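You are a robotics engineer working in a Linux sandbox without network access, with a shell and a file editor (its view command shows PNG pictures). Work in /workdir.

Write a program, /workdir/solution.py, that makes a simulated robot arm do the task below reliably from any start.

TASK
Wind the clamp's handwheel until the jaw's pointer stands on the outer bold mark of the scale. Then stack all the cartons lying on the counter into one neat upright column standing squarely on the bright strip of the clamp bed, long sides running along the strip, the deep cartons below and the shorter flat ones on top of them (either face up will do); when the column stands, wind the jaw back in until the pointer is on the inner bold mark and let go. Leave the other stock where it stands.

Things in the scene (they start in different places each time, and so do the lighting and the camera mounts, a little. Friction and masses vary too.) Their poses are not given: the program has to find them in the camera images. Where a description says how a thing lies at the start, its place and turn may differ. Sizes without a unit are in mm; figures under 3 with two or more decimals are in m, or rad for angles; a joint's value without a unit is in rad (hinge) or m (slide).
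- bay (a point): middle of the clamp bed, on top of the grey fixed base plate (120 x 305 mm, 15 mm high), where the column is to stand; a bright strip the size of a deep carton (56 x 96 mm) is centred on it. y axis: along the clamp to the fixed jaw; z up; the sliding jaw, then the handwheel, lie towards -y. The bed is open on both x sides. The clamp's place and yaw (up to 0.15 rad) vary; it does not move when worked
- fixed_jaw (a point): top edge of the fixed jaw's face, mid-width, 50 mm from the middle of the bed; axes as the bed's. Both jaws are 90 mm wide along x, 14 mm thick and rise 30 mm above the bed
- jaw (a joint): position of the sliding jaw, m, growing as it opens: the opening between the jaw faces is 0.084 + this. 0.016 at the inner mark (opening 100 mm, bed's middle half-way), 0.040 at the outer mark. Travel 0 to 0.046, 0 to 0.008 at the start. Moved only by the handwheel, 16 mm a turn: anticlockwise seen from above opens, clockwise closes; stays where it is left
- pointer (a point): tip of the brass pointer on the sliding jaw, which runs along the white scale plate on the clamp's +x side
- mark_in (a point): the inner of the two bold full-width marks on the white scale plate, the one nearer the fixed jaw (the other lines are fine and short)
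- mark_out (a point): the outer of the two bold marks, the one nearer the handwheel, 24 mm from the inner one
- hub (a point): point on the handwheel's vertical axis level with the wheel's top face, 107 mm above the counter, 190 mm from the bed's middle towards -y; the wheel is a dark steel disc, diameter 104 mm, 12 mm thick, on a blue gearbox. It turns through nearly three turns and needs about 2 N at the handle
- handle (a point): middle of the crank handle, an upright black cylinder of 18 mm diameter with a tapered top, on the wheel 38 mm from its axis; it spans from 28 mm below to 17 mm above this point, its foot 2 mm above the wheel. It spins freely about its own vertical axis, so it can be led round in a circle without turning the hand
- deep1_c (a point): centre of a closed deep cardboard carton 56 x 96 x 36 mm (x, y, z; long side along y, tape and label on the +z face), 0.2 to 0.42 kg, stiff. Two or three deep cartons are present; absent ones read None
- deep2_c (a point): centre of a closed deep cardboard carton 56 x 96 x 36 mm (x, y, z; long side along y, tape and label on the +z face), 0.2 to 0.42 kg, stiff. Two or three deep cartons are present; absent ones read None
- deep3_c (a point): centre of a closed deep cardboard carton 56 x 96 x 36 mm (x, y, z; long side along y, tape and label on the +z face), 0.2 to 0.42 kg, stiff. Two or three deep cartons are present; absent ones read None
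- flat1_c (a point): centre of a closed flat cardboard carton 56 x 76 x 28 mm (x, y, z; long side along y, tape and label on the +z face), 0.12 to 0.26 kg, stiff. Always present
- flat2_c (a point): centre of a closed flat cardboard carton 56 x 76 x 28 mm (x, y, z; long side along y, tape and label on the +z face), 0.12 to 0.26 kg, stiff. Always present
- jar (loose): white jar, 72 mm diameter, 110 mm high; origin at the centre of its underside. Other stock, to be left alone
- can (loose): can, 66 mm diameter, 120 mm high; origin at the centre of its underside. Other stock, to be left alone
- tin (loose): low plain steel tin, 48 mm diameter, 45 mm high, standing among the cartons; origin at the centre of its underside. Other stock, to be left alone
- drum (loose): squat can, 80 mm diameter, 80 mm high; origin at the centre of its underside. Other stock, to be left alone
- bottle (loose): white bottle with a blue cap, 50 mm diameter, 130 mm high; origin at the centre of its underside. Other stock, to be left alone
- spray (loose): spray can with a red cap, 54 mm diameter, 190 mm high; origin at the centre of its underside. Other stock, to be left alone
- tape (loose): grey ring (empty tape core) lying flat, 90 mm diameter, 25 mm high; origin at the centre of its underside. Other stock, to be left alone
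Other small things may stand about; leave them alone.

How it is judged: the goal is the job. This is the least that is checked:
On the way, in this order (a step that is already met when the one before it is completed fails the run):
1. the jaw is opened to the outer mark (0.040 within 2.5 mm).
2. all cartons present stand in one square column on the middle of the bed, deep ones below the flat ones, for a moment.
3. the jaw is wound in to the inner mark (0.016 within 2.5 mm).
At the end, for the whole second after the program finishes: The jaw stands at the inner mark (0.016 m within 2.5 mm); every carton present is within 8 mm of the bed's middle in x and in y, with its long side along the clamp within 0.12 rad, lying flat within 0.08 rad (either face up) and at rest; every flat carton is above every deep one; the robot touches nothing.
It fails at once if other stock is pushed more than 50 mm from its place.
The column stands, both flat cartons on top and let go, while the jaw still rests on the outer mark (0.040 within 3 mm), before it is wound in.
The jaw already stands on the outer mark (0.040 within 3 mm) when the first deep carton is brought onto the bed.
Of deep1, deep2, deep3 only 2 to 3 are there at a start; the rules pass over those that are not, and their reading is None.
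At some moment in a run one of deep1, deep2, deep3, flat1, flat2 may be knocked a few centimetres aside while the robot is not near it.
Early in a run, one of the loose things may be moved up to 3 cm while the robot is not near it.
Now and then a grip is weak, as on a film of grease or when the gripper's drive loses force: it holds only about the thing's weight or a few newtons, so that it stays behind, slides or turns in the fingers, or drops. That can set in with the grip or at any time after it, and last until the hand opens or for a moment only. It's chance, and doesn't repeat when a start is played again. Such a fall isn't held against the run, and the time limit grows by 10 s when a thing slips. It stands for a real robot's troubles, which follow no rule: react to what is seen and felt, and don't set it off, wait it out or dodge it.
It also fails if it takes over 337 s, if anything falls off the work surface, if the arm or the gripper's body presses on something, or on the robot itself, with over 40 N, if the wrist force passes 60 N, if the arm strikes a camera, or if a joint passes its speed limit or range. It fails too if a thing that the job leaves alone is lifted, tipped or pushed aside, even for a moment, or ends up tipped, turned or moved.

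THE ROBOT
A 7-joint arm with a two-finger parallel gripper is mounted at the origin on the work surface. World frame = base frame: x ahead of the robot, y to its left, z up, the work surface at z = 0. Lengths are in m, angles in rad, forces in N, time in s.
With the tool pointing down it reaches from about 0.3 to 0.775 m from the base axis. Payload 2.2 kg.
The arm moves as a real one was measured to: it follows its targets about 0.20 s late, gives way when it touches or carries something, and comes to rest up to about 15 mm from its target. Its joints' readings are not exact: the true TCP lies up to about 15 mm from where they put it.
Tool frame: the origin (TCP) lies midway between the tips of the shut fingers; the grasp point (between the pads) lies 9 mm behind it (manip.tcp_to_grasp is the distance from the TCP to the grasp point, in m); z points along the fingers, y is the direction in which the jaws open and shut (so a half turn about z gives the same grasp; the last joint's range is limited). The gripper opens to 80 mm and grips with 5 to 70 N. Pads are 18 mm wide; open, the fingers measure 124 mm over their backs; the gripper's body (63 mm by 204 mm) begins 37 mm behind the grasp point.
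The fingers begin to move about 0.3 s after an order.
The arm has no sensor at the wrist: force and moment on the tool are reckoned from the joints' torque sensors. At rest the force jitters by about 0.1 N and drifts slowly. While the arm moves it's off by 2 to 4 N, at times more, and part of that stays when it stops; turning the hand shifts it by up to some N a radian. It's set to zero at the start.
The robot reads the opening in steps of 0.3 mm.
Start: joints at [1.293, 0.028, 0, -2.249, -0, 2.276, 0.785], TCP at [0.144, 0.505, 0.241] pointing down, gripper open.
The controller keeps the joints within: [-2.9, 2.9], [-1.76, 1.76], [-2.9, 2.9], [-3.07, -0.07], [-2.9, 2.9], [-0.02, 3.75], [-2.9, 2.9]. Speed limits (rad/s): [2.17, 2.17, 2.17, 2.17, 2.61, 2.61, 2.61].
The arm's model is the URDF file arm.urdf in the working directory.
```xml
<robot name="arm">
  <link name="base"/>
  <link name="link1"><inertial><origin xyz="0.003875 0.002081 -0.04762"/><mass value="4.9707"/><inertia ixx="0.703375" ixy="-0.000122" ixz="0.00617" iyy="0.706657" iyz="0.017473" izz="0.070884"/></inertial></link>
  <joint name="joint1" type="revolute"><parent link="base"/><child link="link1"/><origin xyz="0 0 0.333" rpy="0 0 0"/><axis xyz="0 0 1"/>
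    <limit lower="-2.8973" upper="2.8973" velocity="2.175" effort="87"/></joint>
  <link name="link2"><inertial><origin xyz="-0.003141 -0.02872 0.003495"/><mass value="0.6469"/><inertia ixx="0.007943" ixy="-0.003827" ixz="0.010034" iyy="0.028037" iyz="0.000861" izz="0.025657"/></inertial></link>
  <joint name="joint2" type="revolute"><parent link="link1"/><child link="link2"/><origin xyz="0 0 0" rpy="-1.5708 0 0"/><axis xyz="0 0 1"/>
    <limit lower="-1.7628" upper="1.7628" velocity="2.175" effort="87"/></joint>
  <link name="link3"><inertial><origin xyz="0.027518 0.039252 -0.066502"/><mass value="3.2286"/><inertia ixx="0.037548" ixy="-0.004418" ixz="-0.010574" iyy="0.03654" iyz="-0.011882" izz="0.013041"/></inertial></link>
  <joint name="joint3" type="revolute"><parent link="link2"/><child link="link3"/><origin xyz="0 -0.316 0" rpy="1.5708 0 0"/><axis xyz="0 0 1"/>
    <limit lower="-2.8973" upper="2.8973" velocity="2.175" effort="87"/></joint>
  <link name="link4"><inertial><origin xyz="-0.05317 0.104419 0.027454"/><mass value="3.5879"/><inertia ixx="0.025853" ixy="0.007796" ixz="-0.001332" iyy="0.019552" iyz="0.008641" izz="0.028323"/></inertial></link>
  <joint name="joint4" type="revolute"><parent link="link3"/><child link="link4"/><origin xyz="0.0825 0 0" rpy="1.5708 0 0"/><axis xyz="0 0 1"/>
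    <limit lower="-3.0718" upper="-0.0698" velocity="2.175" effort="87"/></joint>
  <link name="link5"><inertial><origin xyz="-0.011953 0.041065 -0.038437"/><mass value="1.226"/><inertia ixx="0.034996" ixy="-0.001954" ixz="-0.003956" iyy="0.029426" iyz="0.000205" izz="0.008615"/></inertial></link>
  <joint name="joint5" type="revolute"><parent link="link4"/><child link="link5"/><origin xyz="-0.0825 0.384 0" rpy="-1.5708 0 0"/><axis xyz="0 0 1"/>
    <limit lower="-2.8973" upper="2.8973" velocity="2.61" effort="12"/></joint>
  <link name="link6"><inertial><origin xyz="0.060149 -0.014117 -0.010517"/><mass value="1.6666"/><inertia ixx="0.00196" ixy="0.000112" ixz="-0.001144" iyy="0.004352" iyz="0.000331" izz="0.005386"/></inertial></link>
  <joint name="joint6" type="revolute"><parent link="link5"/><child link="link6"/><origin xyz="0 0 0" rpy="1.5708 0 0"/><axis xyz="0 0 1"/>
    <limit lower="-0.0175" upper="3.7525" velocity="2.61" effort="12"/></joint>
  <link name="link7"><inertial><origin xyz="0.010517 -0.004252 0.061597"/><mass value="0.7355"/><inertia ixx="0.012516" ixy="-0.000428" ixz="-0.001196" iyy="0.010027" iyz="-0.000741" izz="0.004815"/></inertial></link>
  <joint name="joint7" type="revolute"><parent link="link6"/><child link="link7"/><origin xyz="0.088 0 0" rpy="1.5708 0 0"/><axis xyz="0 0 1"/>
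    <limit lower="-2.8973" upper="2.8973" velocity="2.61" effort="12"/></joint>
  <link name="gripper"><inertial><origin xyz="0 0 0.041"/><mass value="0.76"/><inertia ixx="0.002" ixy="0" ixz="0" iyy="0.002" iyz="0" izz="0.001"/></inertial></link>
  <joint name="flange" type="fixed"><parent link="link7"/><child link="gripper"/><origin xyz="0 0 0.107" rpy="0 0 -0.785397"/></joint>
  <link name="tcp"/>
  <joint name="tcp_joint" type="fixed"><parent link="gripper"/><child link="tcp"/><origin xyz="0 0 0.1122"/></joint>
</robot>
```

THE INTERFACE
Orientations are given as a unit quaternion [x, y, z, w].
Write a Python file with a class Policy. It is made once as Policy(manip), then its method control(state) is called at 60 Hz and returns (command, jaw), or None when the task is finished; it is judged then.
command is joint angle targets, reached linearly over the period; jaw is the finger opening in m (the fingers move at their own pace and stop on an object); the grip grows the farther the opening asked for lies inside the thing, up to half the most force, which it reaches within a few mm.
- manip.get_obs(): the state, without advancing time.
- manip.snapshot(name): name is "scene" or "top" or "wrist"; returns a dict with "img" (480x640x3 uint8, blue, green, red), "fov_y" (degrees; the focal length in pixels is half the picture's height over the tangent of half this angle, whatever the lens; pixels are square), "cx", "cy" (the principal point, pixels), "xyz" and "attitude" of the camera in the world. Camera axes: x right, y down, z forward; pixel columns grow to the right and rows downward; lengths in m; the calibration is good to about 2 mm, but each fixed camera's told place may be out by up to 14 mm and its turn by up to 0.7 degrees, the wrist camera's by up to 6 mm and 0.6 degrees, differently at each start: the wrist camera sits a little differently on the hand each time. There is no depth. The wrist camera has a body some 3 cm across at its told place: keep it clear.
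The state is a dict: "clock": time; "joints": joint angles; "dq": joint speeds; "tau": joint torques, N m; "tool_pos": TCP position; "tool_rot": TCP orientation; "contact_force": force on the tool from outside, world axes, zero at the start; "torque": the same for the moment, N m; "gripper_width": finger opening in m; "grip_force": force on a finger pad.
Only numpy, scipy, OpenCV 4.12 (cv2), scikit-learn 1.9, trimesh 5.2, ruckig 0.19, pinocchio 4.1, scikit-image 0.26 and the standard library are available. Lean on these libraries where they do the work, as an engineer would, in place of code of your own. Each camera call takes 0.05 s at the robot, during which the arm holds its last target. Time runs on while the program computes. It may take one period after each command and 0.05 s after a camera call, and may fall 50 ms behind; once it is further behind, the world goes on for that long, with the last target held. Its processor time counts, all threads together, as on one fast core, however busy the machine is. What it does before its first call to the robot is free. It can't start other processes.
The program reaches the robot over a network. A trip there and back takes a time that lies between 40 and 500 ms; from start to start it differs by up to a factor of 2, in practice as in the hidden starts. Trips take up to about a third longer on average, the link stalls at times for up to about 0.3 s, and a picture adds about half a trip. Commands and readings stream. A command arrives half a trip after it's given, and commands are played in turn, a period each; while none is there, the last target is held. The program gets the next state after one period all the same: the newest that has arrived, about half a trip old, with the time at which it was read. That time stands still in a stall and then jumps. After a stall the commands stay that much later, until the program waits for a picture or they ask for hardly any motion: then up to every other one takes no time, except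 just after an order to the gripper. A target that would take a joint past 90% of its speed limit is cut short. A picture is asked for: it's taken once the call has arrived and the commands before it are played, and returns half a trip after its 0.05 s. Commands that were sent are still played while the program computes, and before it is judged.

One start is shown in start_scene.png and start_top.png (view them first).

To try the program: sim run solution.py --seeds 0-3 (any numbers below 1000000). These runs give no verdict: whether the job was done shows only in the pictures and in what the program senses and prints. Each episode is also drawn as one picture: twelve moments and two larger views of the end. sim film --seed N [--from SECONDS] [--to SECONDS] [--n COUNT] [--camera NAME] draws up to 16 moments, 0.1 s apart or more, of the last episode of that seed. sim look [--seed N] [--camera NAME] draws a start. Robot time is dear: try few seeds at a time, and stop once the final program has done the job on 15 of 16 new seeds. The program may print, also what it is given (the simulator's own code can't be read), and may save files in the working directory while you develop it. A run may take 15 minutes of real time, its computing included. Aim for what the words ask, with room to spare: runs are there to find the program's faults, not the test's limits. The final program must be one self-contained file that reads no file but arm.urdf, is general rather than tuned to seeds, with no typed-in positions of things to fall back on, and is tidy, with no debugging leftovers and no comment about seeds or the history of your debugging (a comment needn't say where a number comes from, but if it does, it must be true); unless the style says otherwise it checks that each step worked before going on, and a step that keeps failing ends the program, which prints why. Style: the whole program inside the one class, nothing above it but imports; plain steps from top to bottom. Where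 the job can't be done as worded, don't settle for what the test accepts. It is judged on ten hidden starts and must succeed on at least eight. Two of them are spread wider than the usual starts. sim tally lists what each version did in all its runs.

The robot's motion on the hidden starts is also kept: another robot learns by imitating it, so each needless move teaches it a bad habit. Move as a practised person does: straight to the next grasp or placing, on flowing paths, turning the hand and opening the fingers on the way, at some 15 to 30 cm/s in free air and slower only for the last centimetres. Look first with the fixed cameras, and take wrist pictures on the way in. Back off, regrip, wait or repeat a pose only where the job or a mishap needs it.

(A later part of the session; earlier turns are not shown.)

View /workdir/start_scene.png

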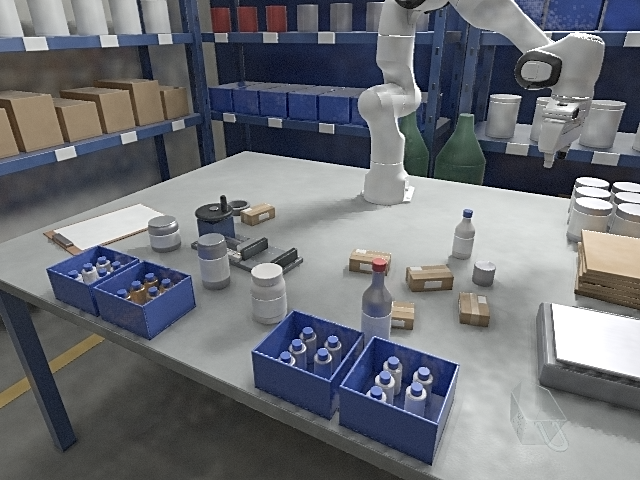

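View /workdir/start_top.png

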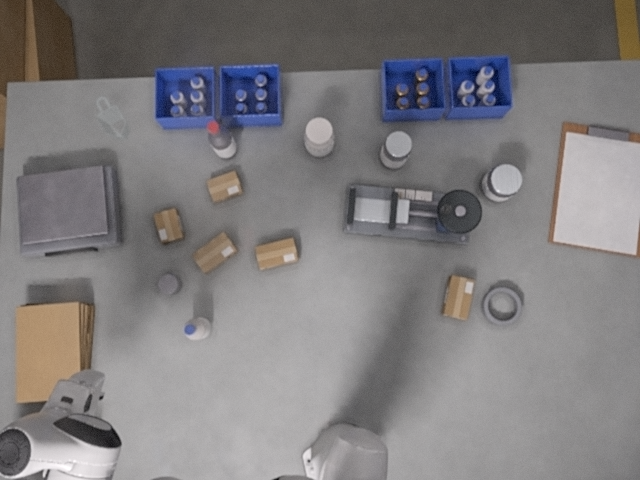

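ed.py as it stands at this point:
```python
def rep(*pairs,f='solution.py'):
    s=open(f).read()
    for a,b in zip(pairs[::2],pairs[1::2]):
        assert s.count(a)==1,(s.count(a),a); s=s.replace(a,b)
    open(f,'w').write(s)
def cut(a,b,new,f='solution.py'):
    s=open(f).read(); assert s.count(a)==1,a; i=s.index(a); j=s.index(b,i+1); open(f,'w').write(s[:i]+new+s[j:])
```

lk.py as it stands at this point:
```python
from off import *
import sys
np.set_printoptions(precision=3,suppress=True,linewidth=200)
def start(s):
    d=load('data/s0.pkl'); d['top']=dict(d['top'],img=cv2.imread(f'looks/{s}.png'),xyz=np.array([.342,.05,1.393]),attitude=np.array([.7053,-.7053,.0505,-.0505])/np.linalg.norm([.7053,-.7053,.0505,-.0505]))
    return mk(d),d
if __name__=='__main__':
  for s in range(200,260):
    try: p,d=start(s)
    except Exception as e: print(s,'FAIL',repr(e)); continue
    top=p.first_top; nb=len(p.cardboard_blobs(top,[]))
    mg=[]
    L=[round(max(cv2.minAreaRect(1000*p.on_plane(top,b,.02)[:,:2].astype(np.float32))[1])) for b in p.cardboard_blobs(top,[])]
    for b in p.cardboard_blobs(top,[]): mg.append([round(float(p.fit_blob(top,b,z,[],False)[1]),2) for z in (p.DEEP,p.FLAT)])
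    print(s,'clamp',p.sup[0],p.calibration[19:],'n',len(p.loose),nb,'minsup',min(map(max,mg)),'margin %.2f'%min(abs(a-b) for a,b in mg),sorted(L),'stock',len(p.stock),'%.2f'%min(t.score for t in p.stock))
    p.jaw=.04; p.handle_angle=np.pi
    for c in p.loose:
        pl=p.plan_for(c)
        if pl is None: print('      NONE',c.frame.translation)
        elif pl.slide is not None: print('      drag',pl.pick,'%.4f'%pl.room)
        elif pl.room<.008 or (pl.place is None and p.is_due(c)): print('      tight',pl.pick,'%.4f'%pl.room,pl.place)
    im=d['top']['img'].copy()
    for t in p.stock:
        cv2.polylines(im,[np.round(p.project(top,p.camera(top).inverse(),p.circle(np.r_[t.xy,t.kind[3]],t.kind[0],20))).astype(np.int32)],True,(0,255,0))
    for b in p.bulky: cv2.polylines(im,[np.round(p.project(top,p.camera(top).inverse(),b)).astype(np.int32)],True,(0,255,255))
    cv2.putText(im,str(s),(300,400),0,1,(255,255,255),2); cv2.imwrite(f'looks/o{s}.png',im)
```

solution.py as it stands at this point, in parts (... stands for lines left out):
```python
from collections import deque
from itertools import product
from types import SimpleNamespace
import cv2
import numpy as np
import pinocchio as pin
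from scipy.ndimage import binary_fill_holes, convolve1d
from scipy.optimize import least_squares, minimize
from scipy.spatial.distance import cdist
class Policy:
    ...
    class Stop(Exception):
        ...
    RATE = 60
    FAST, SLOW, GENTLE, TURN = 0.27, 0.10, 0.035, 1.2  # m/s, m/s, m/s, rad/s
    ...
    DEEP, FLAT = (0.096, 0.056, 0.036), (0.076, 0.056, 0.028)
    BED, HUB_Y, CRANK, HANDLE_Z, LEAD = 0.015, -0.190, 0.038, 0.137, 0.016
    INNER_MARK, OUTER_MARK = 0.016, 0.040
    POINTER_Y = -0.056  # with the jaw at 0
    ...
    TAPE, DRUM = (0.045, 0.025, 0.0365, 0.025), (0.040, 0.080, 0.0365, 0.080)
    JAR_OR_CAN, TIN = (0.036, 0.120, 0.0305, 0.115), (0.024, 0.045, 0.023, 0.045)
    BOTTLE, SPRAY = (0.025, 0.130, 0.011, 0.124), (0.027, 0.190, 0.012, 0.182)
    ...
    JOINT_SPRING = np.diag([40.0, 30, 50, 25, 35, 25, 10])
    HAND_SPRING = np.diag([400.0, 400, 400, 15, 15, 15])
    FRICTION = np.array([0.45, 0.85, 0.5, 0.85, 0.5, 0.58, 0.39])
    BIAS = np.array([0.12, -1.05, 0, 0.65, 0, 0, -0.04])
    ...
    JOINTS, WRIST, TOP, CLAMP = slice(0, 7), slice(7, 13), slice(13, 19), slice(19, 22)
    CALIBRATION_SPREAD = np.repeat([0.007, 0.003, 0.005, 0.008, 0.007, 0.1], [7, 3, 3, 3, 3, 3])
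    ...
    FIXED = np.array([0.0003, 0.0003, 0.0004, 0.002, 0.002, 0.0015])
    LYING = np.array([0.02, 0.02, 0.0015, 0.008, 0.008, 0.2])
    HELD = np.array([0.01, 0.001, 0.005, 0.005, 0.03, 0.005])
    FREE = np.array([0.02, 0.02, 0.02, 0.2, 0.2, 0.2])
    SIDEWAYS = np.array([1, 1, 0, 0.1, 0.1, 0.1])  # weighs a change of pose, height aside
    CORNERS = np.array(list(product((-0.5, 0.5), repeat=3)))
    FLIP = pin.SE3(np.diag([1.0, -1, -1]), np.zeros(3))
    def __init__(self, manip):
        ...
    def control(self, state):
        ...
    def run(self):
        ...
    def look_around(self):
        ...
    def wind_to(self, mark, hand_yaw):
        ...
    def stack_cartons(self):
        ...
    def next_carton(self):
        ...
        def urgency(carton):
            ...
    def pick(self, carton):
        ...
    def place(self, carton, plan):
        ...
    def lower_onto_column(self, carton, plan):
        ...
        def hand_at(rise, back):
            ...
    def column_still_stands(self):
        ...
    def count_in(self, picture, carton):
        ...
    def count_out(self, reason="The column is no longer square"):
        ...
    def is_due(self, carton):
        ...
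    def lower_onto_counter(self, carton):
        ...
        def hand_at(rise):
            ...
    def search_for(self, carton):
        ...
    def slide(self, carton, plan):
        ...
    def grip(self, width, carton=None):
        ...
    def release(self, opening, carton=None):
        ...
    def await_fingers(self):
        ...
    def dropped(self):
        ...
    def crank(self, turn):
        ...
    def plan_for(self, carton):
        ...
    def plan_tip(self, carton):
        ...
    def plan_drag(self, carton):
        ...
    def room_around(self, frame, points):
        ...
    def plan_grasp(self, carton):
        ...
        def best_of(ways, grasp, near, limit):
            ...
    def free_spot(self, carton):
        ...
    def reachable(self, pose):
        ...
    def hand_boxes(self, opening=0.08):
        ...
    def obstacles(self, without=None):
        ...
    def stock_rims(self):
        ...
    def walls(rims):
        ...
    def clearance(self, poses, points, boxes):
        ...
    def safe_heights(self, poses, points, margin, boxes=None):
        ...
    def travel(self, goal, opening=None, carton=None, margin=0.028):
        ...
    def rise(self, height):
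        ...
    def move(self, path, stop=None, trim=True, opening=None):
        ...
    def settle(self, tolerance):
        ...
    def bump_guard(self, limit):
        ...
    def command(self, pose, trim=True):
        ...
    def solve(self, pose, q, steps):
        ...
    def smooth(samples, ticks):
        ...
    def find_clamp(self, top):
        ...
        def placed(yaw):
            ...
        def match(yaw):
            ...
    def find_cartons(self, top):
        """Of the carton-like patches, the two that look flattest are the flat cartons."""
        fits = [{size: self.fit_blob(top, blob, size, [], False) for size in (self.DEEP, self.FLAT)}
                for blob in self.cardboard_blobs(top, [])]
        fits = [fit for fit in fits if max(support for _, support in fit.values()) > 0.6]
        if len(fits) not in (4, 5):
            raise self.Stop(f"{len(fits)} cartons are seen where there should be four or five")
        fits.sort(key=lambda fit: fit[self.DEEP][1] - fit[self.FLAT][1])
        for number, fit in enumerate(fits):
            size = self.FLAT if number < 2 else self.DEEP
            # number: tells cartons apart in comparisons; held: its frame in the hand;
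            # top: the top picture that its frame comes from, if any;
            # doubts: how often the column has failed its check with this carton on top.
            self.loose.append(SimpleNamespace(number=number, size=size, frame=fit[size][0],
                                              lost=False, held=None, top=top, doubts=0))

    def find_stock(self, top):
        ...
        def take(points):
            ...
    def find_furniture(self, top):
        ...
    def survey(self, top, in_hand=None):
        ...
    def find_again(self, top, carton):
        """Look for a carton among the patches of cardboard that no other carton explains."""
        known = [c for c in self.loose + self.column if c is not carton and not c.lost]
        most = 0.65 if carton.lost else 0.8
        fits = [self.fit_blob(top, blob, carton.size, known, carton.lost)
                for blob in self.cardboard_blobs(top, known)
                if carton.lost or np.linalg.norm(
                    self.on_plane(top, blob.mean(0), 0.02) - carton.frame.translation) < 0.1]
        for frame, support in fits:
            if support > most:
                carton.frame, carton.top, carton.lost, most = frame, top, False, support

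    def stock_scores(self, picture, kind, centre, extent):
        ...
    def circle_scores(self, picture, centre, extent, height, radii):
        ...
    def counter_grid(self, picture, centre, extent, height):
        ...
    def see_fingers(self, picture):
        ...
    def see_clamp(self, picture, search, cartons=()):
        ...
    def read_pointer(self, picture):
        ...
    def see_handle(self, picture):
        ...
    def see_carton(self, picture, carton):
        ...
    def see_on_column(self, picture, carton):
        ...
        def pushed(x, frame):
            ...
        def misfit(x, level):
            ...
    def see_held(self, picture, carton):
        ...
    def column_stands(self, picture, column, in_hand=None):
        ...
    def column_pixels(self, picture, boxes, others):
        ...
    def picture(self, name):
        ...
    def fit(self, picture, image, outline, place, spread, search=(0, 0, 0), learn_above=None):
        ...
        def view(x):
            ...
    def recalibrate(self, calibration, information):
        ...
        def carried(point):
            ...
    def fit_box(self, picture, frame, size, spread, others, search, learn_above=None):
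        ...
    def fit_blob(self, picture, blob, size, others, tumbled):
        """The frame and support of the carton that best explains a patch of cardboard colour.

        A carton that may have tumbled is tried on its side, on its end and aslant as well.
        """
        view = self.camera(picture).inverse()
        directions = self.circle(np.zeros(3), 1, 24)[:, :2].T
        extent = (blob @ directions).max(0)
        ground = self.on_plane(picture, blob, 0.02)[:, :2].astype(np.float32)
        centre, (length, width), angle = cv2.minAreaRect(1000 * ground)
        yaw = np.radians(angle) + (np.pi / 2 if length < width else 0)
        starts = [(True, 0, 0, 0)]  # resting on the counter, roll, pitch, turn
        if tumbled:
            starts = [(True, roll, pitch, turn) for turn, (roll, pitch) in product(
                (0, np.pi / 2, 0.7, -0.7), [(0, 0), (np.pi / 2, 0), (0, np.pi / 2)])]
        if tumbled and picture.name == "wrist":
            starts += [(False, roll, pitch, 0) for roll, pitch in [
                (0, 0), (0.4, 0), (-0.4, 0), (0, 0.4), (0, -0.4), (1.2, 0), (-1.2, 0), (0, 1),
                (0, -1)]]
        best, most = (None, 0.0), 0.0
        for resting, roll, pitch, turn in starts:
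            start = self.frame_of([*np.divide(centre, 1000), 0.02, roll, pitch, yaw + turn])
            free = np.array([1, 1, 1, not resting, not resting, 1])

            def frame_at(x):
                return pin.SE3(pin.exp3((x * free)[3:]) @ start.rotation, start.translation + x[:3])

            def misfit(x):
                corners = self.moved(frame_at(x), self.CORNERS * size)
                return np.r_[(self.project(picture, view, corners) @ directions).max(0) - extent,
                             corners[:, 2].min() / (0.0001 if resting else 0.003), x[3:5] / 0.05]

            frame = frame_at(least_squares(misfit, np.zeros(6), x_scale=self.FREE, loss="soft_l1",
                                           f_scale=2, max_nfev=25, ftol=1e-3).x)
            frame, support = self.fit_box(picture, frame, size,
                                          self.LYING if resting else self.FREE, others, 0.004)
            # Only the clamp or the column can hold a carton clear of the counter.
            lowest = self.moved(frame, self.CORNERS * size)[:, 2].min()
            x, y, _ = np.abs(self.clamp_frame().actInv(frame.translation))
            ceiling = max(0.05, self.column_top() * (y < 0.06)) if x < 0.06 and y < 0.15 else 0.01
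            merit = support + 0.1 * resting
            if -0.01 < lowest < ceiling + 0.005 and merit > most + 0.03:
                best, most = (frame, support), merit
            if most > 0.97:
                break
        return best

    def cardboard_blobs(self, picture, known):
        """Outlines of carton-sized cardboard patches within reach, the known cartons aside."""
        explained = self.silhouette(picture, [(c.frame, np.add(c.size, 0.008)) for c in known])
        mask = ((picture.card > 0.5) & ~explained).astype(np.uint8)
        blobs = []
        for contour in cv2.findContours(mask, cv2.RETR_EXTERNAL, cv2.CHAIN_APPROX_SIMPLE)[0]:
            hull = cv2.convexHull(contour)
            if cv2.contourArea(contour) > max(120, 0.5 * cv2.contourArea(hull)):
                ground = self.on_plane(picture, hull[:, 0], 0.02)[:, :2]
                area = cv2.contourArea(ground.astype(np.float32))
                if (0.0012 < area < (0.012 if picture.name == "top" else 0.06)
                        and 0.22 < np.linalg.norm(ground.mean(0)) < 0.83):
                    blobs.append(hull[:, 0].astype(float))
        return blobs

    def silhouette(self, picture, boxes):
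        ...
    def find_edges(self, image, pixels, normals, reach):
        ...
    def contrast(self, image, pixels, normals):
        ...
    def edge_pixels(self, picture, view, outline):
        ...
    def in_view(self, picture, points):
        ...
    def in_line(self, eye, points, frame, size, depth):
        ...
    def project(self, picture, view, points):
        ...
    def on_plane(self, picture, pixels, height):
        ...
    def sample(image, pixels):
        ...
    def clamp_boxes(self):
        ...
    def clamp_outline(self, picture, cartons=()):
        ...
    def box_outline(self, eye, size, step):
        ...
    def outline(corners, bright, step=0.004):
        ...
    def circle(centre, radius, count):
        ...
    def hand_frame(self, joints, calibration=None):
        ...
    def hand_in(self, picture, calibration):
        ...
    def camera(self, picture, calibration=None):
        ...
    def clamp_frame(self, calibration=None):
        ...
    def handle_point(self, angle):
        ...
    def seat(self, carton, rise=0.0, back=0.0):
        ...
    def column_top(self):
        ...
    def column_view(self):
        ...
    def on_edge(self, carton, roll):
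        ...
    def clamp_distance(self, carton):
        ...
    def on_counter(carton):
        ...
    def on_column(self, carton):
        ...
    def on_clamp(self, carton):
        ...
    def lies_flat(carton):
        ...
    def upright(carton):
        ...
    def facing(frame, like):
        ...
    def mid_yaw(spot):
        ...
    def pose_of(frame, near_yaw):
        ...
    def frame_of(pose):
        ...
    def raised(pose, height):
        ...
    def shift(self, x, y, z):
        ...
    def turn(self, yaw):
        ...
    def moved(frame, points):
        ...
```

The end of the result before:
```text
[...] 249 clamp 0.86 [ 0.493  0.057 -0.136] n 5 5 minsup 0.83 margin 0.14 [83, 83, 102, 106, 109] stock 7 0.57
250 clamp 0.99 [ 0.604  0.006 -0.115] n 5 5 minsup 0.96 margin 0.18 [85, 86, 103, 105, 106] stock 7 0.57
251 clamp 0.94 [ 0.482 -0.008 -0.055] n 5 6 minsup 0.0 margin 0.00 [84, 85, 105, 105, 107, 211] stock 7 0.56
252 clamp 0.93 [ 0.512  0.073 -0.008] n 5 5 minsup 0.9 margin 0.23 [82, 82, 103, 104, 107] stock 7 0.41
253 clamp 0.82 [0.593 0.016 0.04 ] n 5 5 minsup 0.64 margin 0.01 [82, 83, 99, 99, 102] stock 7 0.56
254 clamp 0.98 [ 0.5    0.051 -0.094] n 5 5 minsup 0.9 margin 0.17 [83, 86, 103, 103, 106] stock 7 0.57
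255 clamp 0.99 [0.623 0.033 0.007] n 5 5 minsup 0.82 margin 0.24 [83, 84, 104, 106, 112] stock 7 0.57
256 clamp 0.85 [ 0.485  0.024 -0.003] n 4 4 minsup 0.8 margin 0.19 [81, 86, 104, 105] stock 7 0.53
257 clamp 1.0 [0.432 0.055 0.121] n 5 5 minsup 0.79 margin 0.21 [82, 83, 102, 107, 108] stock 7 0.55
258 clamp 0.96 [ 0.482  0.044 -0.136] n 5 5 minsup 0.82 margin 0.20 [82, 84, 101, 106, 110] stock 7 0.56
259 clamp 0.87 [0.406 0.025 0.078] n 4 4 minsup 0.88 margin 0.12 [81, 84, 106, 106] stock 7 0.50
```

```bash
cd /workdir && export OMP_NUM_THREADS=1; python - <<'E'
from ed import *
cut('''        """Of the carton-like patches''','''            # number: tells''','''        """Of the carton-shaped patches, the two shortest are the flat cartons."""
        patches = []
        for blob in self.cardboard_blobs(top, []):
            _, length, width, _ = self.footprint(top, blob)
            if 0.065 < length < 0.13 and 0.04 < width < 0.09:
                patches.append((length, blob))
        if len(patches) not in (4, 5):
            raise self.Stop(f"{len(patches)} cartons are seen where there should be four or five")
        for number, (_, blob) in enumerate(sorted(patches, key=lambda patch: patch[0])):
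            size = self.FLAT if number < 2 else self.DEEP
            frame, _ = self.fit_blob(top, blob, size, [], False)
''')
rep("frame=fit[size][0],\n                                              lost=False, held","frame=frame, lost=False,\n                                              held",
'''        ground = self.on_plane(picture, blob, 0.02)[:, :2].astype(np.float32)
        centre, (length, width), angle = cv2.minAreaRect(1000 * ground)
        yaw = np.radians(angle) + (np.pi / 2 if length < width else 0)
''','''        centre, _, _, yaw = self.footprint(picture, blob)
''',"[*np.divide(centre, 1000), 0.02,","[*centre, 0.02,",
'''    def cardboard_blobs(self''','''    def footprint(self, picture, blob):
        """Centre, length, width and yaw of the rectangle that a patch covers on the counter."""
        ground = self.on_plane(picture, blob, 0.02)[:, :2].astype(np.float32)
        centre, sides, angle = cv2.minAreaRect(1000 * ground)
        yaw = np.radians(angle) + (np.pi / 2 if sides[0] < sides[1] else 0)
        return np.divide(centre, 1000), max(sides) / 1000, min(sides) / 1000, yaw

    def cardboard_blobs(self''',"most = 0.65 if carton.lost else 0.8","most = 0.58 if carton.lost else 0.78")
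E
cat > lk3.py <<'E'
from lk import *
o=[]
for s in range(200,260):
    p,d=start(s); top=p.first_top; p.jaw=.04; p.handle_angle=np.pi; p.pose=np.r_[p.handle_point(np.pi),0,0,0]; txt=[]; n=len(p.loose)
    for k in range(12):
        if not p.loose: break
        c=p.next_carton(); pl=p.plan_for(c)
        if pl is None: txt.append('NONE'); break
        if pl.slide is not None or pl.place is None:
            g=p.plan_grasp(c); txt.append(('drag' if pl.slide is not None else 'park')+' grasp room %.4f lean %.2f pl %s'%(g.room,g.pick[4],g.place is not None))
            im=cv2.imread(f'looks/o{s}.png'); u=p.project(top,p.camera(top).inverse(),c.frame.translation).astype(int); cv2.circle(im,tuple(u),2,(0,0,255),-1)
            im=cv2.resize(im[u[1]-70:u[1]+70,u[0]-70:u[0]+70],(280,280)); cv2.putText(im,'%d %.1f'%(s,g.room*1e3),(5,20),0,.6,(255,255,255),2); o.append(im)
            c.frame=p.shift(*.85*pl.slide[:2],0)*c.frame if pl.slide is not None else pin.SE3(c.frame.rotation,np.r_[p.free_spot(c),c.size[2]/2]); p.pose=pl.pick
        else:
            p.loose.remove(c); c.frame=p.seat(c); r=p.clearance([pl.place],p.obstacles(),p.hand_boxes())[0]; p.column.append(c); p.pose=pl.place
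            if r<.007 or pl.room<.007: txt.append('tight %.4f %.4f'%(pl.room,r))
    if txt: print(s,n,txt)
o+=[o[0]*0]*(-len(o)%6); cv2.imwrite('m.png',np.vstack([np.hstack(o[i:i+6]) for i in range(0,len(o),6)]))
cv2.imwrite('m0.png',np.vstack([np.hstack([cv2.imread(f'looks/o{s}.png') for s in r]) for r in [(221,205),(252,251)]]))
E
python lk3.py
```

View /workdir/m.png

View /workdir/m0.png

```text
203 4 ['drag grasp room 0.0018 lean -0.54 pl True']
204 5 ['drag grasp room -0.0021 lean 0.00 pl True']
208 5 ['drag grasp room 0.0046 lean 0.00 pl True']
210 5 ['drag grasp room -0.0088 lean -0.18 pl True', 'drag grasp room 0.0034 lean -0.72 pl True']
213 5 ['drag grasp room 0.0073 lean -0.00 pl True']
214 4 ['drag grasp room 0.0066 lean -0.00 pl True', 'drag grasp room 0.0065 lean 0.00 pl True']
218 4 ['drag grasp room 0.0001 lean 0.00 pl True']
220 5 ['drag grasp room 0.0066 lean -0.00 pl True']
221 4 ['drag grasp room 0.0074 lean 0.54 pl True']
222 4 ['drag grasp room 0.0054 lean -0.36 pl True']
223 4 ['drag grasp room -0.0017 lean -0.36 pl True']
226 5 ['drag grasp room -0.0136 lean -0.18 pl True']
233 5 ['drag grasp room 0.0000 lean 0.00 pl True']
235 4 ['drag grasp room 0.0020 lean -0.36 pl True']
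236 5 ['drag grasp room 0.0073 lean -0.72 pl True']
238 4 ['drag grasp room -0.0003 lean -0.36 pl True', 'drag grasp room 0.0078 lean -0.36 pl True', 'drag grasp room -0.0129 lean -0.36 pl True']
240 5 ['drag grasp room 0.0068 lean 0.54 pl True']
242 5 ['drag grasp room -0.0020 lean 0.00 pl True']
246 5 ['drag grasp room 0.0071 lean 0.00 pl True']
249 5 ['drag grasp room 0.0080 lean -0.54 pl True']
252 5 ['drag grasp room 0.0014 lean -0.54 pl True']
256 4 ['drag grasp room 0.0070 lean -0.18 pl True']
```

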